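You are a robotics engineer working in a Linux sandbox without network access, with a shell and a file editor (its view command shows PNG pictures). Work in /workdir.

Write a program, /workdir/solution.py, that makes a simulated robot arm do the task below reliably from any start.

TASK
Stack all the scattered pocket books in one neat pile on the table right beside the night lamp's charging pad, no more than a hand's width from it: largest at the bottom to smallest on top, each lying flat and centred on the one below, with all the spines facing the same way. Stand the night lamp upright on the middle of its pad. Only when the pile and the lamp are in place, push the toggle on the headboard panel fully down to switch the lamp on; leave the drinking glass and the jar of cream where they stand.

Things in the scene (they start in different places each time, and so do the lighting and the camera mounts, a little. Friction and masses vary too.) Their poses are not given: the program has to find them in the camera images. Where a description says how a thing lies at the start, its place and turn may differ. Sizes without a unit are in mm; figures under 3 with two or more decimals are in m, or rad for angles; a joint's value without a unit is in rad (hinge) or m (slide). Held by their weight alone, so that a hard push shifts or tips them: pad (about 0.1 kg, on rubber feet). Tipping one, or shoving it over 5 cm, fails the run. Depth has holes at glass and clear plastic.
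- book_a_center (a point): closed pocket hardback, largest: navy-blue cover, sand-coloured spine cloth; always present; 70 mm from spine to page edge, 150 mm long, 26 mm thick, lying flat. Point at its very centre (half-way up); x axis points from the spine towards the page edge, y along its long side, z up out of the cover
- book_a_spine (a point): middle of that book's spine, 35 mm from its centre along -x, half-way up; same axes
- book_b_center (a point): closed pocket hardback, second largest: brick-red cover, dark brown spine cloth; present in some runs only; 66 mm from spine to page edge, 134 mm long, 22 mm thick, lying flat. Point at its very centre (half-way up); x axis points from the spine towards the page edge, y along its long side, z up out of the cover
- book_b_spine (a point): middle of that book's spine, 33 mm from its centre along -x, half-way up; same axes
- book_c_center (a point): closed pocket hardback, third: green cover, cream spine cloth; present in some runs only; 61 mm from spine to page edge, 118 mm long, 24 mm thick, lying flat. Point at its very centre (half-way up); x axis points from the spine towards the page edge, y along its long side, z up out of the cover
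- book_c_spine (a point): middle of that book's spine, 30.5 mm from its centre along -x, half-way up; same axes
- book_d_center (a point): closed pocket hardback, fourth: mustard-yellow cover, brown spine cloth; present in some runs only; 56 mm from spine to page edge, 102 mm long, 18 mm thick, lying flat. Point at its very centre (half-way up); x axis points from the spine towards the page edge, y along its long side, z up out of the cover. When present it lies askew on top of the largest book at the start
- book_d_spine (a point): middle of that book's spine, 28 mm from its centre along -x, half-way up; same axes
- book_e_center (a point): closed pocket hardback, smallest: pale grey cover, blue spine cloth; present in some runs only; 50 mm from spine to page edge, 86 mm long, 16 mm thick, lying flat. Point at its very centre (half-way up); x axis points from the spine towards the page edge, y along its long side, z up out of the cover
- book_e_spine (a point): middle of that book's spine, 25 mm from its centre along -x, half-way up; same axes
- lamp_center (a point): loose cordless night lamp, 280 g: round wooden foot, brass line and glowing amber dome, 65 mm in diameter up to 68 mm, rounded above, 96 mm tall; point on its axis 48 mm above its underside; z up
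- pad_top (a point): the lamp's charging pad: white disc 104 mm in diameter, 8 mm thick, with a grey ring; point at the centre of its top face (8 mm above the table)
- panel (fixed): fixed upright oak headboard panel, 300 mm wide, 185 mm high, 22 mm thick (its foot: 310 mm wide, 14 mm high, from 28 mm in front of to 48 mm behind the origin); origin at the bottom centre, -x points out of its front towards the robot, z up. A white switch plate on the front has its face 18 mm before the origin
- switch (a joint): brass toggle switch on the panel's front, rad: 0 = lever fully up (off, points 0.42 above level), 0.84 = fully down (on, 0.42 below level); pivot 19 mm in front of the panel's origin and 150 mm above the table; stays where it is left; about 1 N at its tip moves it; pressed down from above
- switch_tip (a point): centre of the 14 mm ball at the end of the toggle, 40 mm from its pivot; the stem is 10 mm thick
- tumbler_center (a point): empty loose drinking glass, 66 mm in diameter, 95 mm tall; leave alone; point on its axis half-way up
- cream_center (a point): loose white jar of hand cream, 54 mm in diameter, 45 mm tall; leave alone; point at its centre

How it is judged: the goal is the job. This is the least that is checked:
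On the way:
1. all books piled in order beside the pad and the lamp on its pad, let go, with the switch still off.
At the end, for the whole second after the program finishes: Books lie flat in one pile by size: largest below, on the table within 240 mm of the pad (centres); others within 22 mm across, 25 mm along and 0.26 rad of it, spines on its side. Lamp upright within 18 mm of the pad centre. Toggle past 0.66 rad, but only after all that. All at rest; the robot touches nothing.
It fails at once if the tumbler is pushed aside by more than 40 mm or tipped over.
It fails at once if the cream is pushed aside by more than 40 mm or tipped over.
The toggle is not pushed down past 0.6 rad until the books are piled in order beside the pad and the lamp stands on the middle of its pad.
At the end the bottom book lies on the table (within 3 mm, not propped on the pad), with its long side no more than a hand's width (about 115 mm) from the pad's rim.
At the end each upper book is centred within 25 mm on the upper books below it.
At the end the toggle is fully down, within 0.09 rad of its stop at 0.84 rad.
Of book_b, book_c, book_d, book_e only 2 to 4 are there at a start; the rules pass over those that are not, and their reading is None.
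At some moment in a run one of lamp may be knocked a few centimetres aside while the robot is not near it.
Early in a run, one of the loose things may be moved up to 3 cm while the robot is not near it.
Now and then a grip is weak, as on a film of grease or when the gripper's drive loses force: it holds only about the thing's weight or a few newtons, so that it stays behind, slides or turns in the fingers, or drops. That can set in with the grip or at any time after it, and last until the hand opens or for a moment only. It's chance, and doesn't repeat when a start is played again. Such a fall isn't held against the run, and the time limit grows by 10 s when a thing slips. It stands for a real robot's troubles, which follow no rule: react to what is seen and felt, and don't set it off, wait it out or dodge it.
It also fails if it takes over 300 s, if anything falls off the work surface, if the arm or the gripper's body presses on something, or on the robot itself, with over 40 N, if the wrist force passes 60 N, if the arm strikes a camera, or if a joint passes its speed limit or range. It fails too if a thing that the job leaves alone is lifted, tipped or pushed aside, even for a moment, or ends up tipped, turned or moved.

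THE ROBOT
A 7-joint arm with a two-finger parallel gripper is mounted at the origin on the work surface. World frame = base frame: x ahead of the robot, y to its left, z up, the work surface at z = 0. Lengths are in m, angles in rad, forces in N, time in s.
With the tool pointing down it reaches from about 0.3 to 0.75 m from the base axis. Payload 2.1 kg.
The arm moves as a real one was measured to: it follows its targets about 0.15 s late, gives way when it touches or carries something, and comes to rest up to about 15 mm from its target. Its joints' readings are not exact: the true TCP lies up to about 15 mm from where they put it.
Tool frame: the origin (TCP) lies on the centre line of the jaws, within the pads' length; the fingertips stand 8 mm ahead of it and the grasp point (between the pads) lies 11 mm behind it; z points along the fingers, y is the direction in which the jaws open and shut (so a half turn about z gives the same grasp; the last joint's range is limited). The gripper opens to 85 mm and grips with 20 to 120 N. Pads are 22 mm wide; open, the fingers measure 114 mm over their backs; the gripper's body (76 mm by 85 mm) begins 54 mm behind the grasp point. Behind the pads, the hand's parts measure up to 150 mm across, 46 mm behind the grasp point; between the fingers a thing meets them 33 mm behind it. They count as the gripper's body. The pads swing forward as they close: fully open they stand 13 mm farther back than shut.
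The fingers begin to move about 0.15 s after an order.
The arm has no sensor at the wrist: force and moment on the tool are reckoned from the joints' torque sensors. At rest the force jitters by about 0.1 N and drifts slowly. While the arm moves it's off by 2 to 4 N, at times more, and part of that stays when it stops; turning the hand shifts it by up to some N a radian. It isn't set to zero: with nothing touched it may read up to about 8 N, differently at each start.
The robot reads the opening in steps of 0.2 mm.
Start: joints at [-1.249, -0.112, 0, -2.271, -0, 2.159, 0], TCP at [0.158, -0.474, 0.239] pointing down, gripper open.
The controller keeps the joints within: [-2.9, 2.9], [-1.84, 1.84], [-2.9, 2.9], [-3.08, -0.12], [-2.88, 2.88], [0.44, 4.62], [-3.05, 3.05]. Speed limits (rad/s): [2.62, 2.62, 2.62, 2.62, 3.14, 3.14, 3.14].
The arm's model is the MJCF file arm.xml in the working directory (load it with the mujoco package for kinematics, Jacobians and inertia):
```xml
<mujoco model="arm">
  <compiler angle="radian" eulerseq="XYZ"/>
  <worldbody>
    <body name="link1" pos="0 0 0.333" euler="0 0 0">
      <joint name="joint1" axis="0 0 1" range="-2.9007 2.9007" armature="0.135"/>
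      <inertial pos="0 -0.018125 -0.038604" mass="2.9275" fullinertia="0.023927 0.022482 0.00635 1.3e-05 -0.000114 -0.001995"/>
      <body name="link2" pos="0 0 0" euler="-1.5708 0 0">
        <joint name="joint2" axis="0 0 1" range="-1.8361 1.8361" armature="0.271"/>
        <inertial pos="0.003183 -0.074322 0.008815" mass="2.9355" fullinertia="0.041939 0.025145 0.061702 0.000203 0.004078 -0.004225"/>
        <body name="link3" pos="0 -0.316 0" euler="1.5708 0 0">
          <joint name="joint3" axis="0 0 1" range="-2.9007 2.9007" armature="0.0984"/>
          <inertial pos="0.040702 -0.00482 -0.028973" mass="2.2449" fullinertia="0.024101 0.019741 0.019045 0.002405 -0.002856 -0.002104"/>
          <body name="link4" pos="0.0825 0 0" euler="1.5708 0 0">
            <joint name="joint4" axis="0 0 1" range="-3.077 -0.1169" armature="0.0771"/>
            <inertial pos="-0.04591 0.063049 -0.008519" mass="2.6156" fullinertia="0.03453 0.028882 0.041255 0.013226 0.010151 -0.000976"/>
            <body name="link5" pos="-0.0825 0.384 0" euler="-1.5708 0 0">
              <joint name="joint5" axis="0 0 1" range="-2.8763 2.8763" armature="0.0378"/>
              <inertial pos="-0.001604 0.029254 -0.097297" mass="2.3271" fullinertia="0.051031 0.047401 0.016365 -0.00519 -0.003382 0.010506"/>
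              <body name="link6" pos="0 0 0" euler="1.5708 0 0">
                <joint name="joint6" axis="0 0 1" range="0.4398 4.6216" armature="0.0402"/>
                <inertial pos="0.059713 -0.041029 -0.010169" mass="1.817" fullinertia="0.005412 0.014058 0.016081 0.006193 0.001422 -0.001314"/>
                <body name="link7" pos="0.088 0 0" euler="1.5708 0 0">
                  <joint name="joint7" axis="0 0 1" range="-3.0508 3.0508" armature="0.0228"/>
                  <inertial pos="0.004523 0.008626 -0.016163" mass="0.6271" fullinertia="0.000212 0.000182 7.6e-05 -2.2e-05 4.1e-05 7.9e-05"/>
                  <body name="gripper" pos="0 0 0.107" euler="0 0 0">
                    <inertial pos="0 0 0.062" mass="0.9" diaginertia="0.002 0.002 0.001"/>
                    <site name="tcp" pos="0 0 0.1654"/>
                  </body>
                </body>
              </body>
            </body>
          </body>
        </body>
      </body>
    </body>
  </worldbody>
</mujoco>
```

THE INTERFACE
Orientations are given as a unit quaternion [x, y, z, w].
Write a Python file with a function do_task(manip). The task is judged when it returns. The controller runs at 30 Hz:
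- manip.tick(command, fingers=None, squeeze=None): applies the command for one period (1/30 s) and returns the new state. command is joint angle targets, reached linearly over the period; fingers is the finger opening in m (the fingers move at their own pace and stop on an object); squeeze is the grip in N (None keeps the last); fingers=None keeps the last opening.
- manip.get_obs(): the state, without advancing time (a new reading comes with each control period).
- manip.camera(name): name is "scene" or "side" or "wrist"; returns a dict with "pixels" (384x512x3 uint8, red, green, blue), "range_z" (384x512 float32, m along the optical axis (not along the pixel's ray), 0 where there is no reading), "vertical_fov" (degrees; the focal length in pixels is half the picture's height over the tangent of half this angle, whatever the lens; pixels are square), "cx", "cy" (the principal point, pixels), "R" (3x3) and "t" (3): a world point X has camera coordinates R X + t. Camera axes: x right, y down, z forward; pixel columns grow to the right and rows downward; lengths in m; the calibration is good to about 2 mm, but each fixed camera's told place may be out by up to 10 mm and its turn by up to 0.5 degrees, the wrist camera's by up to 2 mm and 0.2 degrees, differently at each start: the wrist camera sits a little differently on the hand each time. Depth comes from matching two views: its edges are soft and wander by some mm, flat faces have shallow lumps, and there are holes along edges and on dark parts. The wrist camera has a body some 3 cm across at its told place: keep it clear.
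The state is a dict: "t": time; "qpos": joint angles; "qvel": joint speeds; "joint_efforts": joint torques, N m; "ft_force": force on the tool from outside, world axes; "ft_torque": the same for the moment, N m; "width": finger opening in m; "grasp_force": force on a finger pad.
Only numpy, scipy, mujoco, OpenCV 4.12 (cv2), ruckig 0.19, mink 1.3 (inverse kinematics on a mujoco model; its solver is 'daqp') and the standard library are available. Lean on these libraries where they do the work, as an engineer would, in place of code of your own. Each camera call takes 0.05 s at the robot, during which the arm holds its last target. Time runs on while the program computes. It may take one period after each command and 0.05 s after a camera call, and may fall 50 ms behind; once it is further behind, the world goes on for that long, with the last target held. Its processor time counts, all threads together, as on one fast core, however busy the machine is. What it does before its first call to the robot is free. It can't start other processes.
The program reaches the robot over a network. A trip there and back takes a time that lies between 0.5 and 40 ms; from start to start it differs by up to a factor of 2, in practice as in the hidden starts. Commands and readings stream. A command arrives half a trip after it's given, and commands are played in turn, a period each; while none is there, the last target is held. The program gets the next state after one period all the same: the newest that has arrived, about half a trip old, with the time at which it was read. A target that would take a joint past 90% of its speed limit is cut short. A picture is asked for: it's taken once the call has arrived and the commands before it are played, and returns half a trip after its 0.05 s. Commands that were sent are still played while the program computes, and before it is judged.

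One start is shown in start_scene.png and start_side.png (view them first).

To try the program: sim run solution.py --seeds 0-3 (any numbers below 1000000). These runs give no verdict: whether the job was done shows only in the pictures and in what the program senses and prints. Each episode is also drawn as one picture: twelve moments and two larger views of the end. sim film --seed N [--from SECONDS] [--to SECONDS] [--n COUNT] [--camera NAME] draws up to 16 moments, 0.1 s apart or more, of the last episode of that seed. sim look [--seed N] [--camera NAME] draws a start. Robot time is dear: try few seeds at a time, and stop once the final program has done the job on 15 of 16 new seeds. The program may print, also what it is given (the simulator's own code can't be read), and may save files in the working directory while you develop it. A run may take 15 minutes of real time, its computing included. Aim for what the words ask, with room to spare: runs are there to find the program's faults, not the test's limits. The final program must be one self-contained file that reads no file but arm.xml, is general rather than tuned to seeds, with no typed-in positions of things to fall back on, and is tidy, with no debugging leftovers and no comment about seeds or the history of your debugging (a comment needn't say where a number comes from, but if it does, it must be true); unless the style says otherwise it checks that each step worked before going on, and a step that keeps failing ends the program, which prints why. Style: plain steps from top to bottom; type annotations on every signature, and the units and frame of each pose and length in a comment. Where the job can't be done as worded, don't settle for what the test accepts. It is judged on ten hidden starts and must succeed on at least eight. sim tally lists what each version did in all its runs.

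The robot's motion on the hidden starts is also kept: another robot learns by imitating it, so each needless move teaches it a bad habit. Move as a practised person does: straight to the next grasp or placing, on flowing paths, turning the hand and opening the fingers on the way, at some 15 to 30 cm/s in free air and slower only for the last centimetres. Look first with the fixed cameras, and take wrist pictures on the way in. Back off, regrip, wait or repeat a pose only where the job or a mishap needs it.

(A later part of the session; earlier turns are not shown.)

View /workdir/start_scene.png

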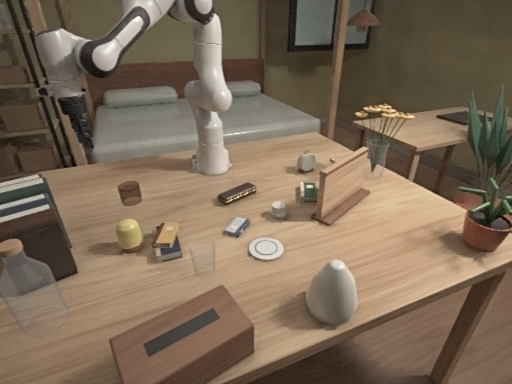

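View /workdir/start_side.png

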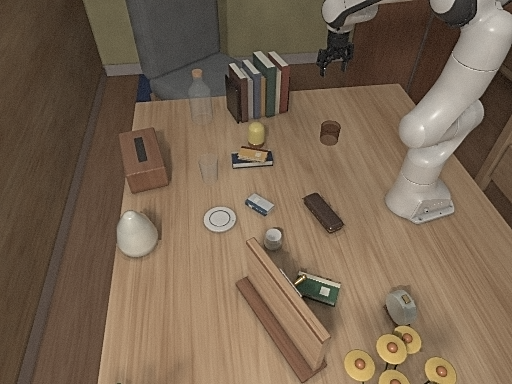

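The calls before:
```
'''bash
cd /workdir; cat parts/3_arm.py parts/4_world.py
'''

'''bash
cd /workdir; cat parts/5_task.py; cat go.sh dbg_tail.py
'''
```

```text
# --------------------------------------------------------------------------------------- the arm

PERIOD = 1 / 30  # s
FREE_SPEED, CARRY_SPEED, LAMP_SPEED = 0.28, 0.25, 0.19  # m/s: empty, with a book, with the lamp
RISE_SPEED, NEAR_SPEED, CREEP_SPEED = 0.20, 0.17, 0.06  # m/s: drawing back, close to a thing, the last cm
TURN_SPEED, LEAN_SPEED = 1.5, 0.8  # rad/s, of the hand's yaw and of its lean
SQUEEZE, TOUCH = 50.0, 9.0  # N: the grip, and the push that counts as a touch
FULL_OPENING = 0.085  # m
SMOOTHING = np.hanning(15)[1:-1] / np.hanning(15).sum()  # rounds the corners and ends of a path
# How the arm yields, from a fit to recorded runs: springs and dampers on the joints and at the
# flange, and dry friction in the joints. It serves to lead the targets, so that the arm keeps to
# the path.
JOINT_SPRING = np.diag([40.0, 30, 50, 25, 35, 25, 10])  # N m/rad
JOINT_DAMPER = np.diag([5.0, 6, 5, 6, 2.5, 2, 1])  # N m s/rad
FLANGE_SPRING = np.diag([720.0, 720, 720, 12, 12, 12])  # N/m, N m/rad
FLANGE_DAMPER = np.diag([37.0, 37, 37, 1.6, 1.6, 1.6])  # N s/m, N m s/rad
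JOINT_FRICTION = np.array([0.75, 1.0, 0.7, 0.85, 0.6, 0.75, 0.4])  # N m
TRIM_LIMIT = np.array([0.015, 0.015, 0.015, 0.05, 0.05, 0.05])  # m and rad


class Arm:
    """Streams smooth hand motion. A move steers the aim; the hand follows some 0.3 s behind, so
    that one move flows into the next unless settle comes between them."""

    def __init__(self, manip: Any) -> None:
        self.model = mujoco.MjModel.from_xml_path("arm.xml")
        self.planned, self.sensed = mink.Configuration(self.model), mink.Configuration(self.model)
        self.tcp_task = mink.FrameTask("tcp", "site", position_cost=1.0, orientation_cost=0.5)
        self.elbow_task = mink.PostureTask(self.model, cost=[0, 0, 0.02, 0, 0, 0, 0])
        self.elbow_task.set_target(np.zeros(7))
        self.limits = [mink.ConfigurationLimit(self.model, min_distance_from_limits=0.03)]
        self.manip = manip
        self.state = manip.get_obs()
        self.planned.update(self.state["qpos"])
        start = self.planned.get_transform_frame_to_world("tcp", "site").as_matrix()
        self.aim = np.append(start[:3, 3], np.arctan2(start[1, 0], start[0, 0]))  # hand pose
        self.lean = np.zeros(2)  # wanted lean of the hand, as for Thing.lean
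        pose = np.append(self.aim, self.lean)
        self.aims = deque([pose] * len(SMOOTHING), len(SMOOTHING))  # the last hand poses with their leans
        self.asked = deque([pose] * 4, 4)  # the same, smoothed; the arm should be at the oldest
        self.solve(pose)
        self.speeds = np.zeros(7)  # of the planned joints, rad/s
        self.offsets = np.zeros(7)  # true joint angles less their readings, rad
        self.offset_variance = np.eye(7) * 0.01 ** 2  # rad^2
        self.offsets_in_use = np.zeros(7)  # eased towards offsets, rad
        self.trim = np.zeros(6)  # summed tracking error of the TCP: world, m and rad
        self.error = np.zeros(6)  # the present one
        self.idle_force = np.array(self.state["ft_force"], float)  # the sensor's zero, world, N
        self.pressed_periods = 0  # for how long the hand has been moving against something
        self.opening = FULL_OPENING  # m, as ordered
        self.held: float | None = None  # width of the thing in the fingers, m
        self.yielding = False  # the hand may be touching something, so its height is not forced
        self.white = np.ones(3, np.float32)  # the wrist camera's last white balance

    @property
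    def push(self) -> Array:
        """Force on the hand from outside, world, N."""
        return self.state["ft_force"] - self.idle_force

    def tcp(self, joints: Array) -> tuple[Array, Array]:
        """The TCP's 4x4 pose and its 6x7 Jacobian, both in the world frame, at these joint angles."""
        self.sensed.update(joints)
        jacobian = np.zeros((6, 7))
        mujoco.mj_jacSite(self.model, self.sensed.data, jacobian[:3], jacobian[3:], 0)
        return self.sensed.get_transform_frame_to_world("tcp", "site").as_matrix(), jacobian

    def skeleton(self) -> Array:
        """World points (m) along the links and the hand."""
        corners = np.vstack([self.planned.data.xpos, self.planned.data.site_xpos])
        return np.vstack([np.linspace(a, b, 10) for a, b in zip(corners, corners[1:])])

    def solve(self, pose: Array) -> Array:
        """Bring the planned joints to a hand pose with its lean."""
        self.tcp_task.set_target(mink.SE3.from_rotation_and_translation(
            mink.SO3.from_matrix(orientation(pose)), pose[:3]))
        for _ in range(2):
            change = mink.solve_ik(self.planned, [self.tcp_task, self.elbow_task], 1.0, "daqp", 1e-6, limits=self.limits)
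            self.planned.integrate_inplace(change, 1.0)
        return self.planned.q

    def lead(self, speeds: Array) -> Array:
        """How far (rad) the targets must run ahead for the joints to move at these speeds (rad/s)."""
        flange, torques = np.zeros((6, 7)), np.zeros(7)
        data = self.planned.data
        mujoco.mj_jacBody(self.model, data, flange[:3], flange[3:], self.model.body("gripper").id)
        mujoco.mj_crb(self.model, data)
        mujoco.mj_mulM(self.model, data, torques, (speeds - self.speeds) / PERIOD)
        torques += (JOINT_DAMPER + flange.T @ FLANGE_DAMPER @ flange) @ speeds
        torques += JOINT_FRICTION * np.tanh(speeds / 0.03)
        return np.linalg.solve(JOINT_SPRING + flange.T @ FLANGE_SPRING @ flange, torques)

    def correction(self) -> Array:
        """Joint angles (rad) to add for the error that the lead leaves. Lateness along the path is
        no error."""
        actual, jacobian = self.tcp(self.state["qpos"] + self.offsets_in_use)
        wanted = self.asked[0]
        rate = (self.asked[1] - wanted) / PERIOD
        shift = wanted[:3] - actual[:3, 3]
        twist = Rotation.from_matrix(orientation(wanted) @ actual[:3, :3].T).as_rotvec()
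        self.error = np.concatenate([shift, twist])
        shift = shift - rate[:3] * (shift @ rate[:3]) / (rate[:3] @ rate[:3] + 0.05 ** 2)
        twist = twist * [0.5, 0.5, 1 / (1 + (rate[3] / 0.2) ** 2)]
        if self.yielding:
            shift[2], twist = 0.0, 0 * twist
        error = np.concatenate([shift, twist])
        self.trim = np.clip(self.trim + 3.0 * PERIOD * error, -TRIM_LIMIT, TRIM_LIMIT)
        return np.linalg.pinv(jacobian, 1e-2) @ (self.trim + 0.3 * error)

    def tick(self) -> None:
        """Run one control period. Raises Mishap if a held thing is lost or the hand hits something."""
        to_go = self.lean - self.aims[-1][4:]
        self.aims.append(np.append(self.aim, self.lean - to_go * max(0.0, 1 - LEAN_SPEED * PERIOD / (norm(to_go) + 1e-9))))
        pose = SMOOTHING @ np.array(self.aims)
        before = self.planned.q
        joints = self.solve(pose)
        speeds = (joints - before) / PERIOD
        self.offsets_in_use += 0.25 * (self.offsets - self.offsets_in_use)
        command = joints - self.offsets_in_use + self.lead(speeds) + self.correction()
        self.speeds = speeds
        self.asked.append(pose)
        command = np.clip(command, self.model.jnt_range[:, 0] + 0.02, self.model.jnt_range[:, 1] - 0.02)
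        self.state = self.manip.tick(command, self.opening, SQUEEZE)
        if not self.yielding:
            self.idle_force += 0.08 * self.push
        if self.held is not None and self.state["width"] < self.held - 0.008:
            self.held = None
            raise Mishap("it slipped out of the fingers")
        pressed = norm(self.push) > 20 and self.push @ (self.aim[:3] - pose[:3]) < 0
        self.pressed_periods = self.pressed_periods + 1 if pressed else 0
        if self.pressed_periods == 2:
            self.halt()
            raise Mishap("the hand ran into something")

    def halt(self) -> None:
        """Stop where the hand is now."""
        pose = np.append(self.tcp(self.state["qpos"] + self.offsets_in_use)[0][:3, 3], self.asked[0][3:])
        self.aim = pose[:4]
        self.aims.extend([pose] * len(self.aims))
        self.asked.extend([pose] * len(self.asked))
        self.solve(pose)
        self.speeds = np.zeros(7)

    def glide(self, path: Array, speed: float, touch: float = np.inf) -> bool:
        """Lead the aim through hand poses at speed (m/s). Halts and returns True once something
        pushes the hand up with touch (N)."""
        poses = np.vstack([self.aim, path])
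        steps = np.diff(poses, axis=0)
        times = np.cumsum(np.append(0, np.maximum(norm(steps[:, :3]) / speed, np.abs(steps[:, 3]) / TURN_SPEED)))
        for time in np.linspace(0, times[-1], 1 + max(1, round(times[-1] / PERIOD)))[1:]:
            self.aim = np.array([np.interp(time, times, values) for values in poses.T])
            if self.wait(1, touch):
                return True
        return False

    def wait(self, periods: int, touch: float = np.inf) -> bool:
        """Keep the aim for some control periods; touch as for glide."""
        for _ in range(periods):
            self.tick()
            if self.push[2] > touch:
                self.halt()
                return True
        return False

    def settle(self, touch: float = np.inf) -> bool:
        """Let the hand come up to the aim; touch as for glide."""
        return self.wait(len(SMOOTHING) - 2, touch)

    def look(self, stride: int = 3) -> View:
        """A wrist picture in the world frame. The table in it also refines the joints' offsets."""
        view = View(self.manip.camera("wrist"), WRIST_NOISE, stride)
        readings = self.manip.get_obs()["qpos"]
        read = self.tcp(readings)[0]

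        def correct(old: Array) -> tuple[Array, Array]:
            """Move the view from the TCP pose old to the one that the offsets give."""
            new, jacobian = self.tcp(readings + self.offsets)
            view.move(new[:3, :3] @ old[:3, :3].T, old[:3, 3], new[:3, 3] - old[:3, 3])
            return new, jacobian

        pose, jacobian = correct(read)
        plane = view.find_table(pose[:2, 3])
        if plane is None:
            view.white = self.white
            return view
        self.white = view.white
        effect = np.array([jacobian[4], -jacobian[3], -jacobian[2]])  # of the offsets on the plane
        variance = self.offset_variance + np.eye(7) * 0.0005 ** 2
        gain = variance @ effect.T @ np.linalg.inv(effect @ variance @ effect.T + np.diag([0.004, 0.004, 0.0005]) ** 2)
        self.offsets = self.offsets + gain @ plane
        self.offset_variance = variance - gain @ effect @ variance
        correct(pose)
        return view


def orientation(pose: Array) -> Array:
    """The tool's 3x3 orientation in the world frame for a hand pose with its lean."""
    cos, sin = heading(pose[3])
    return leaning(pose[4:]) @ [[cos, sin, 0], [sin, -cos, 0], [0, 0, -1]]


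def raised(pose: Array, height: float, lean: Sequence[float] = (0.0, 0.0)) -> Array:
    """A hand pose that is height (m) farther back along the fingers of a hand with this lean."""
    return pose + np.append(height * leaning(lean)[:, 2], 0)


def fingertips(opening: float) -> float:
    """How far (m) the fingertips stand below the TCP at an opening (m): they swing on a link."""
    return 0.008 - 0.057 + np.sqrt(0.057 ** 2 - (opening / 2 - 0.005) ** 2)


# -------------------------------------------------------------------------------------- the scene

class Scene:
    """What is on the table and where, world frame."""

    def __init__(self, manip: Any, arm: Arm) -> None:
        """Survey the table with the fixed cameras."""
        self.manip = manip
        self.cameras = {name: View(manip.camera(name), FIXED_NOISE, 1) for name in ("scene", "side")}
        views = list(self.cameras.values())
        robot = KDTree(arm.skeleton())
        for view in views:
            view.keep(in_area(view.points))
            level(view)
            view.keep(view.points[:, 2] > 0.001)
            view.keep(robot.query(view.points, distance_upper_bound=0.13)[0] > 0.13)
        pads = [find_disc([view], PAD) for view in views]
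        if all(pads) and norm(pads[0].xy - pads[1].xy) < 0.04:  # make the two cameras agree
            for view, pad in zip(views, pads):
                view.move(np.eye(3), view.eye, np.append((pads[0].xy + pads[1].xy) / 2 - pad.xy, 0))
        self.panel = find_panel(views)  # [x, y, yaw]
        clutter = find_clutter(views)
        found = {PAD: find_disc(views, PAD), LAMP: find_lamp(views), CREAM: find_disc(views, CREAM), GLASS: find_glass(views)}
        self.things = {shape: thing for shape, thing in found.items() if thing is not None}
        self.survey_books(views)
        if self.panel is None or not {PAD, LAMP, BOOKS[0]} <= self.things.keys():
            raise StepFailed("the panel, the pad, the lamp or the largest book is not to be seen")
        self.books = [shape for shape in BOOKS if shape in self.things]  # largest first
        for thing in self.things.values():
            clutter = clutter[(thing.distance(clutter[:, :2]) > 0.022) | (clutter[:, 2] > thing.top + 0.08)]
        clutter = clutter[box_distance((clutter[:, :2] - self.panel[:2]) @ turn(self.panel[2]) + [0.015, 0], 0.07, 0.17) > 0]
        self.clutter = clutter  # tops of the other things on the table, world, m
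        self.panel_points = self.panel_rim()
        self.glimpsed = dict(self.things)  # where the fixed cameras last saw each thing

    def survey_books(self, views: Sequence[View]) -> None:
        """Find the books as they lie at the start: on the table, or the fourth on the largest."""
        largest, fourth = BOOKS[0], BOOKS[3]
        for shape in (fourth, *(shape for shape in BOOKS if shape is not fourth)):
            for view in views:
                for thing in self.things.values():
                    view.keep(thing.distance(view.points[:, :2]) > 0.008)
            if shape is largest and fourth in self.things and self.things[fourth].bottom > largest.height / 2:
                book = fine_fit(views, rough_fit(views, Thing(largest, self.things[fourth].xy, largest.height)))
            else:
                book = find_book(views, shape, shape.height + 0.010 + largest.height * (shape is fourth))
            if book is not None:
                self.things[shape] = book

    def panel_rim(self) -> Array:
        """World points (m) on top of the panel, its foot and its toggle."""
        thickness, width, height = PANEL_SIZE
        parts = ((box_outline(np.array([thickness, width]) / 2), height),
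                 (box_outline(np.array([0.038, 0.155])) + [0.010, 0], 0.014),
                 (box_outline(np.array([0.024, 0.008])) - [0.040, 0], 0.175))
        return np.vstack([np.column_stack([local @ turn(self.panel[2]).T + self.panel[:2], np.full(len(local), top)])
                          for local, top in parts])

    def obstacles(self, without: Sequence[Shape] = ()) -> Array:
        """World points (m) on the tops of everything but the things named."""
< truncated lines 271-334 >
...ape, known.xy)


# --------------------------------------------------------------------------------------- planning

WRIST_RANGE = 2.93  # rad that the last joint is turned to either side
MOST_PITCH = 0.40  # rad that the hand pitches to follow a leaning book; the rest is made up on setting it down
REACH = (0.34, 0.72)  # m from the base's axis, for places to put books


@dataclass(frozen=True, eq=False)
class Grasp:
    """How to take a thing and put it down."""
    pick: Array  # hand pose
    place: Array  # hand pose
    pick_lean: Array  # of the hand, as for Thing.lean
    place_lean: Array
    opening: float  # of the fingers on the way in, m
    room: float  # least distance of the hand from other things, m


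def hand_parts(opening: float, load: Shape | None = None) -> Array:
    """Boxes that hold the hand and its load. A row is the middle's x and y, the half sizes along
    x and y (m, x along the hand's yaw), and the height of the underside above the TCP (m)."""
    parts = [(0, 0, 0.012, opening / 2 + 0.015, -fingertips(opening)),  # fingers
             (0, 0, 0.020, opening / 2 + 0.022, 0.028),  # their links
             (0, 0, 0.015, 0.050 + 0.3 * opening, 0.047),  # knuckles
             (0, 0, 0.039, 0.043, 0.060),  # body
             (-0.065, 0, 0.035, 0.040, 0.112),  # camera
             (0, 0, 0.060, 0.060, 0.160)]  # wrist
    if load is not None:
        parts.append((0, 0, load.length / 2, load.width / 2, -grip_height(load)))
    return np.array(parts)


def grip_height(shape: Shape) -> float:
    """Height (m) of the TCP above the underside of a thing that is gripped."""
    if shape is LAMP:
        return LAMP.height - 0.041  # its dome stays just short of the palm
    return max(0.0045, shape.height / 4) + fingertips(shape.width)


def part_distances(poses: Array, parts: Array, obstacles: Array) -> tuple[Array, Array]:
    """Seen from above, the distances (m) [pose, part, obstacle] and the heights of the obstacles
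    that are near enough to count."""
    near = obstacles[KDTree(poses[:, :2]).query(obstacles[:, :2], distance_upper_bound=0.16)[0] < 0.16]
    near = np.vstack([near, [9, 9, 0]]).astype(np.float32)
    poses, parts = poses.astype(np.float32), parts.astype(np.float32)[:, :, None]
    cos, sin = heading(poses[:, 3])[..., None]
    dx, dy = near[:, 0] - poses[:, :1], near[:, 1] - poses[:, 1:2]
    beyond_x = np.abs((cos * dx + sin * dy)[:, None] - parts[:, 0]) - parts[:, 2]
    beyond_y = np.abs((cos * dy - sin * dx)[:, None] - parts[:, 1]) - parts[:, 3]
    outside = np.sqrt(np.maximum(beyond_x, 0) ** 2 + np.maximum(beyond_y, 0) ** 2)
    return outside + np.minimum(np.maximum(beyond_x, beyond_y), 0), near[:, 2]


def room(poses: Array, parts: Array, obstacles: Array) -> Array:
    """For each hand pose, the sideways distance (m, at most 0.06) from the obstacles."""
    distances, tops = part_distances(poses, parts, obstacles)
    level_with = tops > poses[:, 2, None, None] + parts[:, 4, None] - 0.006
    return np.where(level_with, distances, 0.06).min(axis=(1, 2)).clip(max=0.06)


def plan_path(obstacles: Array, start: Array, end: Array, opening: float, load: Shape | None = None,
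              fragile: Sequence[Thing] = ()) -> Array:
    """Hand poses of a low arc between two hand poses that passes the obstacles by a few cm. Where
    that is little longer, a load goes around fragile things and not over them."""
    headroom, climb_cost = (0.018, 10) if load is LAMP else (0.028, 2)  # m; m of detour per m of climb
    parts = hand_parts(opening, load)
    share = np.linspace(0, 1, 17)
    line = start + share[:, None] * (end - start)
    length = norm(end[:2] - start[:2])
    across = turn(np.pi / 2) @ (end[:2] - start[:2]) / max(length, 0.15)
    arch = (load is not LAMP) * min(0.025, 0.08 * length) * np.sin(np.pi * share)
    best_cost, best = np.inf, line
    sizes, skews = (np.arange(0.04, 0.23, 0.02), (0, 0.35, -0.35)) if load is LAMP else ((0.05, 0.10, 0.15, 0.21), (0,))
    for bulge, skew in [(0, 0), *((size * side, skew) for size, side, skew in product(sizes, (1, -1), skews))]:
        path = line.copy()
        path[:, :2] += bulge * (np.sin(np.pi * share) + skew * np.sin(2 * np.pi * share))[:, None] * across
        radii = norm(path[:, :2])
        out_of_reach = max(0, min(0.32, *radii[[0, -1]]) - radii.min()) + max(0, radii.max() - max(0.77, *radii[[0, -1]]))
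        cost = norm(np.diff(path[:, :2], axis=0)).sum() + 50 * out_of_reach
        for thing in fragile:
            cost += 3 * max(0, load.length / 2 + 0.01 - thing.distance(path[2:-2, :2]).min())
        if cost >= best_cost:
            continue
        distances, tops = part_distances(path, parts, obstacles)
        margins = np.minimum(0.022, 0.004 + 0.4 * norm(path[:, None, :2] - line[[0, -1], :2]).min(axis=1))
        needed = np.where(distances < margins[:, None, None], tops - parts[:, 4, None] + headroom, 0).max(axis=(1, 2))
        path[:, 2] = upper_hull(share, np.maximum(line[:, 2] + arch, needed))
        cost += climb_cost * (path[:, 2] - line[:, 2] - arch).max()
        if cost < best_cost:
            best_cost, best = cost, path
    return best


def lamp_route(scene: Scene, pile: Thing | None = None) -> Array:
    """Hand poses on the way that the lamp would take to the pad with no books about but the pile."""
    start, end = scene.things[LAMP].xy, scene.things[PAD].xy
    pose = [grip_height(LAMP) + 0.025, np.arctan2(*(end - start)[::-1])]
    obstacles = np.vstack([scene.obstacles([*BOOKS, LAMP, PAD]), *([] if pile is None else [pile.rim()])])
    return plan_path(obstacles, np.append(start, pose), np.append(end, pose), LAMP.width, LAMP)


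def full_pile(scene: Scene, site: Thing) -> Thing:
    """The room that all the books will take up at the site."""
    return replace(site, top=sum(shape.height for shape in scene.books))


def upper_hull(x: Array, y: Array) -> Array:
    """The least concave curve over the points (x rising), at the same x."""
    points = np.vstack([np.column_stack([x, y]), [x[0], -1], [x[-1], -1]])
    corners = np.sort(ConvexHull(points).vertices)[:-2]
    return np.interp(x, x[corners], y[corners])


def wrist_yaws(yaw: float, period: float, xy: Array) -> Array:
    """The hand yaws, equal to yaw up to whole periods, that the last joint allows at a world point."""
    yaws = yaw + period * np.arange(-round(9 / period), round(9 / period) + 1)
    return yaws[np.abs(yaws - np.arctan2(xy[1], xy[0])) < WRIST_RANGE]


def plan_grasp(scene: Scene, thing: Thing, goal: Thing, yaw_now: float) -> Grasp:
    """The grasp that takes a thing to its goal with room at both ends and little turning. It is
    off the middle, or with the fingers less open, only where something stands in the way."""
    shape = thing.shape
    # Plan as if the thing lay level, with its surroundings turned about the middle of its top.
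    pivot, tilt = np.append(thing.xy, thing.top), leaning(thing.lean)
    obstacles = scene.obstacles([shape])
    at_pick = (obstacles - pivot) @ tilt + pivot
    at_pick, at_place = at_pick[at_pick[:, 2] > thing.bottom + 0.006], obstacles[obstacles[:, 2] > goal.bottom + 0.006]
    pitch = thing.lean @ heading(thing.yaw)  # about the line between the fingers, rad
    askew = pitch - np.clip(pitch, -MOST_PITCH, MOST_PITCH)  # what of it the hand does not follow
    if shape is LAMP:
        turns = list(product(*(wrist_yaws(wrap(yaw_now), np.pi / 8, xy) for xy in (thing.xy, goal.xy))))
        shifts, higher = [(0.0, 0.0, FULL_OPENING)], 0.0
    else:
        turns = [(pick, place) for pick in wrist_yaws(thing.yaw + np.pi / 2, np.pi, thing.xy)
                 for place in wrist_yaws(wrap(pick + goal.yaw - thing.yaw), 2 * np.pi, goal.xy)]
        wide, narrow = min(FULL_OPENING, shape.width + 0.022), shape.width + 0.012
        aside = (wide - narrow) / 2
        shifts = [(along * shape.length, sideways, opening) for along in (0, 0.1, -0.1, 0.2, -0.2, 0.3, -0.3)
                  for sideways, opening in ((0, wide), (0, narrow), (aside, wide), (-aside, wide))]
        higher = min(0.012 * (abs(thing.slope @ heading(thing.yaw)) + abs(askew)), shape.height / 3)  # for tilted fingers
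    grip = grip_height(shape) + higher
    if not turns:
        raise StepFailed(f"the wrist cannot turn the {shape.name} to its place")
    picks, places = np.array(turns).T
    best_cost, best = np.inf, None
    for along, sideways, opening in shifts:
        costs = np.abs(picks - yaw_now) + np.abs(places - picks) + 40 * abs(along) + 30 * (abs(sideways) + shifts[0][2] - opening)
        if costs.min() >= best_cost:
            continue
        pick = np.column_stack([thing.xy + heading(picks).T * along + heading(picks + np.pi / 2).T * sideways,
                                np.full(len(turns), thing.bottom + grip), picks])
        place = np.column_stack([goal.xy + heading(places).T * along, np.full(len(turns), goal.bottom + grip), places])
        rooms = np.minimum(room(pick, hand_parts(opening), at_pick), room(place, hand_parts(release_opening(shape)), at_place))
        costs += 300 * np.maximum(0, (0.03 if shape is LAMP else 0.013) - rooms)
        choice = costs.argmin()
        if costs[choice] < best_cost:
            pose = np.append(tilt @ (pick[choice, :3] - pivot) + pivot, picks[choice])
            leans = thing.lean - askew * heading(thing.yaw), -askew * heading(goal.yaw)
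            best_cost, best = costs[choice], Grasp(pose, place[choice], *leans, opening, rooms[choice])
    return best


def release_opening(shape: Shape) -> float:
    """How far (m) the fingers open to let go of a thing."""
    return min(FULL_OPENING, shape.width + 0.018)


def book_poses(books: Sequence[Thing]) -> Array:
    """Hand poses that hold these books by their middles."""
    return np.array([[*book.xy, book.bottom + grip_height(book.shape), book.yaw + np.pi / 2] for book in books])


def within_reach(place: Thing) -> bool:
    """Whether a book can be put there with the hand either way round. The last joint cannot make
    the half turn if the book points at the base."""
    off_radial = abs(wrap(2 * (place.yaw + np.pi / 2 - np.arctan2(place.xy[1], place.xy[0])))) / 2
    return REACH[0] < norm(place.xy) < REACH[1] and off_radial > np.pi - WRIST_RANGE + 0.08


def gap_to_site(thing: Thing, site: Thing) -> float:
    """Least distance (m) between a pile at the site and a thing, or the hand at work on either."""
    reach = np.linspace(-1, 1, 7)[:, None]
    hand = thing.xy + reach * 0.072 * heading(thing.yaw) if thing.shape in BOOKS else thing.rim()[:, :2]
    hand_at_site = site.xy + reach * (0.058 if thing.shape in BOOKS else 0.075) * heading(site.yaw)
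    return min(site.distance(np.vstack([thing.rim()[:, :2], hand])).min(), thing.distance(hand_at_site).min() - 0.006)


def blocks_lamp(scene: Scene, site: Thing) -> bool:
    """Whether a pile at the site would crowd the lamp, or make it go high up on its way to the pad."""
    climb = np.ptp(lamp_route(scene, full_pile(scene, site))[:, 2]) - np.ptp(lamp_route(scene)[:, 2])
    return climb > 0.02 or site.distance(scene.things[LAMP].xy) < 0.06


def beside_pad(book: Thing, pad: Thing, spare: float = 0.0) -> bool:
    """Whether a book's long side faces the pad from within a hand's width, with spare (m) to spare."""
    across, along = np.abs((pad.xy - book.xy) @ turn(book.yaw))
    gap = across - (book.shape.width + PAD.width) / 2
    return 0.020 + spare < gap < 0.100 - spare and along < 0.065 - spare


def site_rooms(scene: Scene, sites: Sequence[Thing]) -> Array:
    """For each site, the distance (m) of the largest book and the hand from what cannot be cleared away."""
    parts, obstacles = hand_parts(FULL_OPENING, BOOKS[0]), scene.obstacles([*BOOKS, LAMP, PAD])
    return np.minimum(*(room(book_poses(sites) + [0, 0, 0, flip], parts, obstacles) for flip in (0, np.pi)))


def choose_site(scene: Scene) -> Thing:
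    """Where the largest book is to lie: beside the pad, with room for the hand, and so that as
    little as possible has to be cleared away, carried far or turned, and the lamp's way stays free."""
    pad, base = scene.things[PAD], scene.things[BOOKS[0]]
    sites = [Thing(BOOKS[0], pad.xy + turn(yaw) @ [(PAD.width + BOOKS[0].width) / 2 + gap, along], BOOKS[0].height, yaw)
             for yaw, gap, along in product(np.radians(np.arange(0, 360, 12)), (0.045, 0.06, 0.075), (0, 0.025, -0.025))]
    sites = [site for site in sites if within_reach(site)]
    books = [scene.things[shape] for shape in scene.books]
    loose = [book for book in books[1:] if base.distance(book.xy) > 0]
    route = lamp_route(scene)[:, :2]
    best_cost, best = np.inf, None
    for site, free in sorted(zip(sites, site_rooms(scene, sites)), key=lambda pair: -pair[1]):
        across, along = np.abs((pad.xy - site.xy) @ turn(site.yaw))
        cost = 60 * max(0, 0.045 - free) + 300 * max(0, 0.02 - free) + 10 * max(0, norm(site.xy) - 0.66)
        cost += 0.5 * sum(norm(book.xy - site.xy) for book in books) + 6 * along + 6 * abs(across - 0.142)
        if cost >= best_cost:
            continue
        cost += 1.2 * (site.distance(route).min() < 0.072)
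        for book in loose:
            gap = gap_to_site(book, site)
            cost += 2.0 * (gap < 0.02) + 15 * np.clip(0.04 - gap, 0, 0.02)
        for option in (site, replace(site, yaw=wrap(site.yaw + np.pi))):
            total = cost + 0.1 * sum(abs(wrap(book.yaw - option.yaw)) for book in books)
            if total < best_cost and free > 0.008:
                best_cost, best = total, option
    if best is None:
        raise StepFailed("there is no room for the pile beside the pad")
    return best


def choose_parking(scene: Scene, book: Thing, site: Thing) -> Thing:
    """A free place near by for a book that has to wait for its turn."""
    shape = book.shape
    obstacles = np.vstack([scene.obstacles([shape]), full_pile(scene, site).rim(), replace(scene.things[PAD], top=LAMP.height).rim()])
    points = square_grid(16, 0.025).reshape(-1, 2) + book.xy
    points = points[(norm(points) > REACH[0]) & (norm(points) < REACH[1]) & in_area(np.pad(points, ((0, 0), (0, 1))))]
    points = points[KDTree(obstacles[:, :2]).query(points)[0] > shape.width / 2 + 0.03]
    points = points[np.argsort(1.5 * norm(points - book.xy) + norm(points - site.xy))]
    yaws = book.yaw + wrap(site.yaw - book.yaw) * np.array([0.5, 0.0, 1.0, 0.5]) + [0, 0, 0, 0.6]
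    for wanted in (0.025, 0.015):
        for batch in np.array_split(points, 1 + len(points) // 8):
            places = [Thing(shape, xy, shape.height, yaw) for xy in batch for yaw in yaws]
            for place, free in zip(places, room(book_poses(places), hand_parts(release_opening(shape), shape), obstacles)):
                if free > wanted and within_reach(place) and gap_to_site(place, site) > wanted:
                    return place
    raise StepFailed(f"there is no free place to put the {shape.name} aside")
```

```text
# ------------------------------------------------------------------------------------- the steps

LOOK_HEIGHT = 0.085  # m of the TCP above a thing's top, from where the wrist camera takes it in
TRIES = 5  # mishaps with one thing before giving up


def travel(arm: Arm, scene: Scene, end: Array) -> None:
    """Move the aim on a free path to a hand pose, or to as near above it as there is room."""
    arm.glide(plan_path(scene.obstacles(), arm.aim, end, FULL_OPENING), FREE_SPEED)


def rise(arm: Arm, height: float) -> None:
    """Move the aim straight up to a height (world, m), if it is below that."""
    arm.glide(raised(arm.aim, max(0.0, height - arm.aim[2])), RISE_SPEED)


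def sight(view: View, known: Thing) -> Thing | None:
    """A book or the lamp in a wrist picture, near where it is thought to be."""
    if known.shape is LAMP:
        return find_lamp([view], known.xy)
    return find_book([view], known.shape, view.eye[2] - 0.10, known.xy)


def pick(arm: Arm, scene: Scene, shape: Shape, goal: Thing) -> Grasp:
    """Go to a thing, taking its exact place from a wrist picture on the way in, and grip it."""
    grasp = plan_grasp(scene, scene.things[shape], goal, arm.aim[3])
    for _ in range(3):
        arm.opening = grasp.opening
        travel(arm, scene, np.array([*grasp.pick[:2], scene.things[shape].top + LOOK_HEIGHT + 0.01, grasp.pick[3]]))
        arm.glide(raised(arm.aim, -0.025), 0.11)
        view = arm.look()
        thing = sight(view, scene.things[shape])
        if thing is None:
            raise Mishap("it is not where it was seen")
        scene.refine(view, thing.xy, [shape])
        scene.things[shape] = thing = with_lean(thing, scene.things[PAD]) if shape is LAMP else thing
        grasp = plan_grasp(scene, thing, goal, arm.aim[3])
        if thing.score > 0.5 and norm(grasp.pick[:2] - arm.aim[:2]) < 0.045 and abs(grasp.pick[3] - arm.aim[3]) < 0.5:
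            break
    if norm(grasp.pick_lean) > 0.6:
        raise StepFailed(f"the {shape.name} stands too steeply on its long edge to be gripped")
    if grasp.room < -0.004:
        raise Mishap("there is no room for the hand")

    arm.opening, arm.lean = grasp.opening, grasp.pick_lean
    entry = (LAMP.height - 0.012 if shape is LAMP else shape.height + 0.008) - grip_height(shape)  # m above the grasp
    if grasp.room < 0.02 or thing.slope.any():  # line up before going down between things or aslant
        arm.glide(raised(grasp.pick, arm.aim[2] - 0.005 - grasp.pick[2], arm.lean), NEAR_SPEED)
        arm.wait(round(norm(arm.lean) / LEAN_SPEED / PERIOD))
    arm.glide(np.array([raised(grasp.pick, height, arm.lean) for height in (entry + 0.022, entry)]), NEAR_SPEED)
    if arm.glide(grasp.pick, CREEP_SPEED * (1.5 if shape is LAMP else 1), TOUCH) or arm.wait(6, TOUCH):
        raise Mishap("the fingers came down on something")
    arm.opening = 0.0
    arm.wait(6)
    arm.yielding = True
    scene.glance([shape])
    for _ in range(30):
        width = arm.state["width"]
        arm.tick()
        if arm.state["grasp_force"] > 1 and abs(arm.state["width"] - width) < 0.0003:
            break
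    arm.yielding = False
    if abs(arm.state["width"] - shape.width) > 0.007:
        raise Mishap("the fingers did not close on it squarely")
    round_things = np.vstack([scene.things[other].rim() for other in (GLASS, CREAM, LAMP) if other in scene.things])
    if shape is not LAMP and room(grasp.place[None], hand_parts(shape.width, shape), round_things)[0] < 0:
        raise Mishap("something has been moved to where it was to go")
    arm.held = arm.state["width"]
    return grasp


def carry(arm: Arm, scene: Scene, grasp: Grasp, goal: Thing) -> None:
    """Lift the gripped thing, take it over to its goal and set it down there."""
    shape = goal.shape
    lift = 0.022 if shape is LAMP else 0.035  # m
    start = raised(grasp.pick, lift + norm(arm.lean) * shape.width / 2)
    fragile = [scene.things[other] for other in (GLASS, CREAM, LAMP) if other in scene.things and other is not shape]
    path = plan_path(scene.obstacles([shape]), start, raised(grasp.place, lift), shape.width, shape, fragile)
    arm.glide(path[0], NEAR_SPEED)
    arm.lean = grasp.place_lean
    arm.wait(round(norm(grasp.place_lean - grasp.pick_lean) / LEAN_SPEED / PERIOD))
    arm.glide(path, LAMP_SPEED if shape is LAMP else CARRY_SPEED)
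    place = grasp.place
    if shape is LAMP:
        if not scene.seen_close(PAD):
            scene.refine(arm.look(), goal.xy, [LAMP, GLASS, CREAM])
        place = np.array([*scene.things[PAD].xy, *place[2:]])
    if arm.glide(raised(place, 0.014), NEAR_SPEED, TOUCH) or arm.glide(raised(place, 0.004), CREEP_SPEED, TOUCH):
        return
    arm.yielding = True
    if not arm.glide(raised(place, -0.003), CREEP_SPEED / 2, TOUCH):
        arm.wait(9, TOUCH)


def let_go(arm: Arm, scene: Scene, goal: Thing) -> None:
    """Open the fingers, draw back, and see on the way up how the thing has come to lie."""
    shape = goal.shape
    arm.held, arm.opening = None, release_opening(shape)
    scene.things[shape] = goal
    arm.wait(3)
    scene.glance([shape])
    for _ in range(20):
        if arm.state["width"] > shape.width + 0.006:
            break
        arm.tick()
    arm.yielding = False
    rise(arm, goal.top + LOOK_HEIGHT + 0.01)
    arm.lean = np.zeros(2)
    view = arm.look()
    thing = sight(view, goal)
    if thing is None:
        raise Mishap("it is not where it was put")
    scene.things[shape] = thing
    scene.refine(view, goal.xy, [shape, GLASS, CREAM, LAMP])
    if shape is LAMP:
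        scene.glimpsed[LAMP] = replace(scene.glimpsed[LAMP], xy=scene.glimpsed[PAD].xy + thing.xy - scene.things[PAD].xy)


def recover(arm: Arm, scene: Scene, shape: Shape) -> None:
    """After a mishap: free the hand, back off upwards, and find the thing again."""
    if arm.held is not None:
        raise StepFailed(f"the hand ran into something with the {shape.name}")
    arm.yielding = False
    arm.opening = release_opening(shape)
    arm.settle()
    rise(arm, max(arm.aim[2] + 0.03, shape.height + 0.13))
    arm.lean = np.zeros(2)
    arm.settle()
    view = arm.look()
    thing = sight(view, replace(scene.things[shape], xy=arm.aim[:2]))
    if thing is None:
        views = scene.fixed_views()
        thing = find_lamp(views) if shape is LAMP else find_book(views, shape, 0.13)
    if thing is None:
        raise StepFailed(f"the {shape.name} is not to be found in a pose in which it can be gripped")
    scene.things[shape] = thing
    scene.refine(view, thing.xy, [shape])
    for book in (scene.things[other] for other in scene.books if other is not shape):  # it may have hit one
        if book.distance(thing.xy) < 0.10 and (seen := fine_fit([view], rough_fit([view], book))).score > 0.5:
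            scene.things[book.shape] = seen


def move(arm: Arm, scene: Scene, goal: Thing, mishaps: Counter) -> None:
    """One try at bringing a thing to its goal. Afterwards the scene knows where it really is."""
    shape = goal.shape
    try:
        grasp = pick(arm, scene, shape, goal)
        carry(arm, scene, grasp, goal)
        let_go(arm, scene, goal)
    except Mishap as mishap:
        print(f"{shape.name}: {mishap}")
        mishaps[shape] += 1
        if mishaps[shape] > TRIES:
            raise StepFailed(f"the {shape.name} could not be moved: {mishap}") from mishap
        recover(arm, scene, shape)


def lies_at(thing: Thing, goal: Thing, slack: float) -> bool:
    """Whether a thing rests level at its goal, within slack (m) and, for a book, 0.12 rad."""
    turned = thing.shape is not LAMP and abs(wrap(thing.yaw - goal.yaw)) > 0.12
    return norm(thing.xy - goal.xy) < slack and abs(thing.top - goal.top) < 0.005 and norm(thing.slope) < 0.05 and not turned


def lamp_goal(scene: Scene) -> Thing:
    """The lamp as it is to stand."""
    return Thing(LAMP, scene.things[PAD].xy, PAD.height + LAMP.height)


def rests_on(upper: Thing, lower: Thing) -> bool:
    """Whether one thing lies on another, at least in part."""
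    return upper.bottom > lower.bottom + 0.003 and lower.distance(upper.rim()[:, :2]).min() < 0


def next_goal(scene: Scene, site: Thing) -> Thing | None:
    """Where the next thing is to go, or None once the pile and the lamp are in place."""
    base, pad = scene.things[BOOKS[0]], scene.things[PAD]
    lamp_placed = lies_at(scene.things[LAMP], lamp_goal(scene), 0.010)

    # The largest book that is not in the pile yet.
    height = 0.0
    for tier, shape in enumerate(scene.books):
        height += shape.height
        goal, slack = (Thing(shape, base.xy, height, base.yaw), 0.010) if tier else (site, 0.020)
        if not (scene.seen_close(shape) and lies_at(scene.things[shape], goal, slack) and beside_pad(base, pad)):
            break
    else:
        return None if lamp_placed else lamp_goal(scene)

    # A smaller one that lies on it, on the pad or where it is to go has to be put aside first.
    book = scene.things[shape]
    for other in sorted((scene.things[later] for later in scene.books[tier + 1:]), key=lambda other: -other.top):
        on_site = other.top > goal.bottom + 0.005 and gap_to_site(other, goal) < (0.0 if tier else 0.010)
        if rests_on(other, book) or ((on_site or rests_on(other, pad)) and not rests_on(book, other)):
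            book, goal = other, choose_parking(scene, other, site)
            break

    # The lamp comes last, unless it is in the hand's way or the pile is about to bar its way.
    by_lamp = room(book_poses([book]), hand_parts(book.shape.width + 0.012), scene.things[LAMP].rim())[0] < 0.008
    if not lamp_placed and not rests_on(book, pad) and (by_lamp or (goal is site and blocks_lamp(scene, site))):
        return lamp_goal(scene)
    return goal


def site_holds(scene: Scene, site: Thing) -> bool:
    """Whether the site is still a good one; the pad, the glass or the jar may have been moved."""
    base, pad = scene.things[BOOKS[0]], scene.things[PAD]
    if lies_at(base, site, 0.020):
        return beside_pad(base, pad)
    return beside_pad(site, pad, 0.005) and site_rooms(scene, [site])[0] > 0.008


def arrange(arm: Arm, scene: Scene, site: Thing) -> Thing:
    """Pile the books and stand the lamp on its pad, putting right what goes wrong. Returns the
    site, which is chosen anew if the given one no longer holds."""
    mishaps, moves = Counter(), Counter()
    while (goal := next_goal(scene, site)) is not None:
        moves[goal.shape] += 1
        if moves[goal.shape] > TRIES + 3:
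            raise StepFailed(f"the {goal.shape.name} does not stay where it is put")
        move(arm, scene, goal, mishaps)
        site = site if site_holds(scene, site) else choose_site(scene)
    return site


def all_in_place(arm: Arm, scene: Scene, site: Thing) -> bool:
    """Whether the pile is done and the fixed cameras show the lamp on its pad right now."""
    for _ in range(TRIES):
        if LAMP in scene.glance():
            return next_goal(scene, site) is None
        arm.wait(10)  # a lamp that has just been knocked rocks for a moment
    raise StepFailed("the lamp is not to be seen standing")


def switch_on(arm: Arm, scene: Scene, site: Thing) -> bool:
    """Push the toggle down to its stop with the shut fingertips, and see that it is there. Returns
    False, with the toggle left alone, if the lamp is off its pad at the last moment."""
    yaw = scene.panel[2]
    down = PIVOT[1] - LEVER * np.sin(LEVER_SWING)  # height of the ball's centre at the stop, m
    above = BALL_RADIUS + fingertips(0.0)  # of the TCP over the ball's centre when they touch, m
    hover = np.array([*(scene.panel[:2] - heading(yaw) * (PIVOT[0] + LEVER - 0.008)), PIVOT[1] + LOOK_HEIGHT, yaw])
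    arm.opening = 0.0
    travel(arm, scene, hover)
    for _ in range(TRIES):
        arm.settle()
        ball = find_ball(arm.look(1), scene.panel)
        if ball is None:  # the fingers may hide it
            arm.glide(arm.aim + [*(0.012 * heading(yaw)), 0.01, 0], NEAR_SPEED)
            continue
        if ball[2] < down + 0.002:
            return True
        touch = np.array([*(ball[:2] - 0.004 * heading(yaw)), ball[2] + above, yaw])
        arm.glide(np.array([raised(touch, 0.025), raised(touch, 0.004)]), NEAR_SPEED)
        arm.wait(6)
        if not all_in_place(arm, scene, site):
            rise(arm, hover[2])
            return False
        arm.yielding = True
        if not arm.glide(np.array([*touch[:2], down + above - 0.007, yaw]), CREEP_SPEED, TOUCH):
            arm.settle(TOUCH)
        arm.yielding = False
        rise(arm, hover[2] - 0.02)
    raise StepFailed("the toggle could not be seen down at its stop")


def do_task(manip: Any) -> None:
    """Do the whole job, or print why it had to be given up."""
    arm = Arm(manip)
    try:
        scene = Scene(manip, arm)
        site = choose_site(scene)
        arm.look()  # a first measure of the joints' offsets
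        switched_on = False
        for _ in range(TRIES):
            site = arrange(arm, scene, site)
            switched_on = switched_on or switch_on(arm, scene, site)
            if switched_on:
                arm.settle()
                if all_in_place(arm, scene, site):
                    print("done: the books are piled, the lamp is on its pad and the toggle is down")
                    return
        raise StepFailed("the lamp does not stay on its pad")
    except (StepFailed, Mishap) as failure:
        print(f"giving up: {failure}")
cd /workdir; cat parts/*.py > solution.py; cat solution.py dbg_tail.py > dbg.py; sim run dbg.py --seeds $1 | tee -a runs.log

# ---- debug wrapper
import pickle as _pk, time as _tm, os as _os
_do=do_task
class _M:
    def __init__(s,m): s.m=m; s.log=[]; s.pics=[]; s.arm=None; s.ev=[]
    def get_obs(s): return s.m.get_obs()
    def tick(s,c,f=None,q=None):
        o=s.m.tick(c,f,q); a=s.arm
        s.log.append(dict(o,cmd=np.array(c),aim=a.aim.copy(),ask=a.asked[0].copy(),err=a.error.copy(),push=a.push.copy(),trim=a.trim.copy(),fing=f,off=a.offsets_in_use.copy())); return o
    def camera(s,n):
        c=s.m.camera(n); s.pics.append((n,s.m.get_obs()['t'],c,s.m.get_obs()['qpos'],s.arm.offsets.copy())); return c
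_m=None
def _say(*a): _m.ev.append('%5.1f '%_m.get_obs()['t']+' '.join(map(str,a)))
def _t(t): return 'None' if t is None else '%s (%.0f,%.0f) z%.1f y%.1f s%.2f%s'%(t.shape.name[:6],*(t.xy*1e3),t.top*1e3,np.degrees(t.yaw),t.score,' TILT%.2f'%norm(t.slope) if t.slope.any() else '')
_A=Arm.__init__
def _ai(s,m): _A(s,m); m.arm=s
Arm.__init__=_ai
def _wrap(name,fmt):
    f=globals()[name]
    def g(*a,**k):
        try: r=f(*a,**k)
        except Mishap as e: _say(name,'MISHAP',e); raise
        x=fmt(a,r)
        if x: _say(name,x)
        return r
    globals()[name]=g
_wrap('sight',lambda a,r:_t(r)+(' d(%.0f,%.0f,%.1f) %.1fdeg'%(*((r.xy-a[1].xy)*1e3),(r.top-a[1].top)*1e3,np.degrees(wrap(r.yaw-a[1].yaw))) if r else ''))
_wrap('next_goal',lambda a,r:'--> '+_t(r))
_wrap('pick',lambda a,r:'w%.1f F%.0f room%.0f off%.0f err%s'%(a[0].state['width']*1e3,a[0].state['grasp_force'],r.room*1e3,norm(r.pick[:2]-a[1].things[a[2]].xy)*1e3,(a[0].error*1e3).round().astype(int)))
_wrap('carry',lambda a,r:'push%s err%s'%(a[0].push.round(1),(a[0].error*1e3).round().astype(int)))
_wrap('find_ball',lambda a,r:str(r if r is None else (r*1e3).round(1))+' exp '+str(((a[1][:2]-.0555*heading(a[1][2]))*1e3).round()))
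_G=Scene.glance
def _g(s,*a):
    b=dict(s.things); r=_G(s,*a); _m.scene=s
    for k in b:
        if b[k] is not s.things[k]: _say('GLANCE moved',_t(b[k]),'->',_t(s.things[k]))
    return r
Scene.glance=_g
_first={}
_SI=Scene.__init__
def _si(s,*a): _SI(s,*a); _first.update(s.things); _m.scene=s
Scene.__init__=_si
def do_task(manip):
    global _m
    _m=_M(manip)
    try: _do(_m)
    finally:
        print('\n'.join(_m.ev)); print('offsets',(_m.arm.offsets*1e3).round(), 't',manip.get_obs()['t'])
        if hasattr(_m,'scene'): pass
        if hasattr(_m,'scene'):
            S=_m.scene; V=S.fixed_views(); F=list(S.cameras.values()); o=[]
            for k in (GLASS,CREAM,PAD):
                t=find_round(V,S.things[k]); o.append((k.name[:5],None if t is None else ((t.xy-_first[k].xy)*1e3).round().tolist()))
            t=find_lamp(V); print('END moved',o,'lamp-pad',t and ((t.xy-S.glimpsed[PAD].xy)*1e3).round())
        key='%d'%(abs(_m.pics[0][2]['t'][0])*1e7%1e6); print('key',key)
        P=[(n,t,dict(c,pixels=cv2.imencode('.jpg',c['pixels'],[1,98,cv2.IMWRITE_JPEG_SAMPLING_FACTOR,cv2.IMWRITE_JPEG_SAMPLING_FACTOR_444])[1],range_z=cv2.imencode('.png',np.clip(c['range_z']*2e4,0,65535).astype(np.uint16))[1]),q,o) for n,t,c,q,o in _m.pics]
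        _pk.dump((_m.log,P),open(f'data/run_{key}.pkl','wb'))
```

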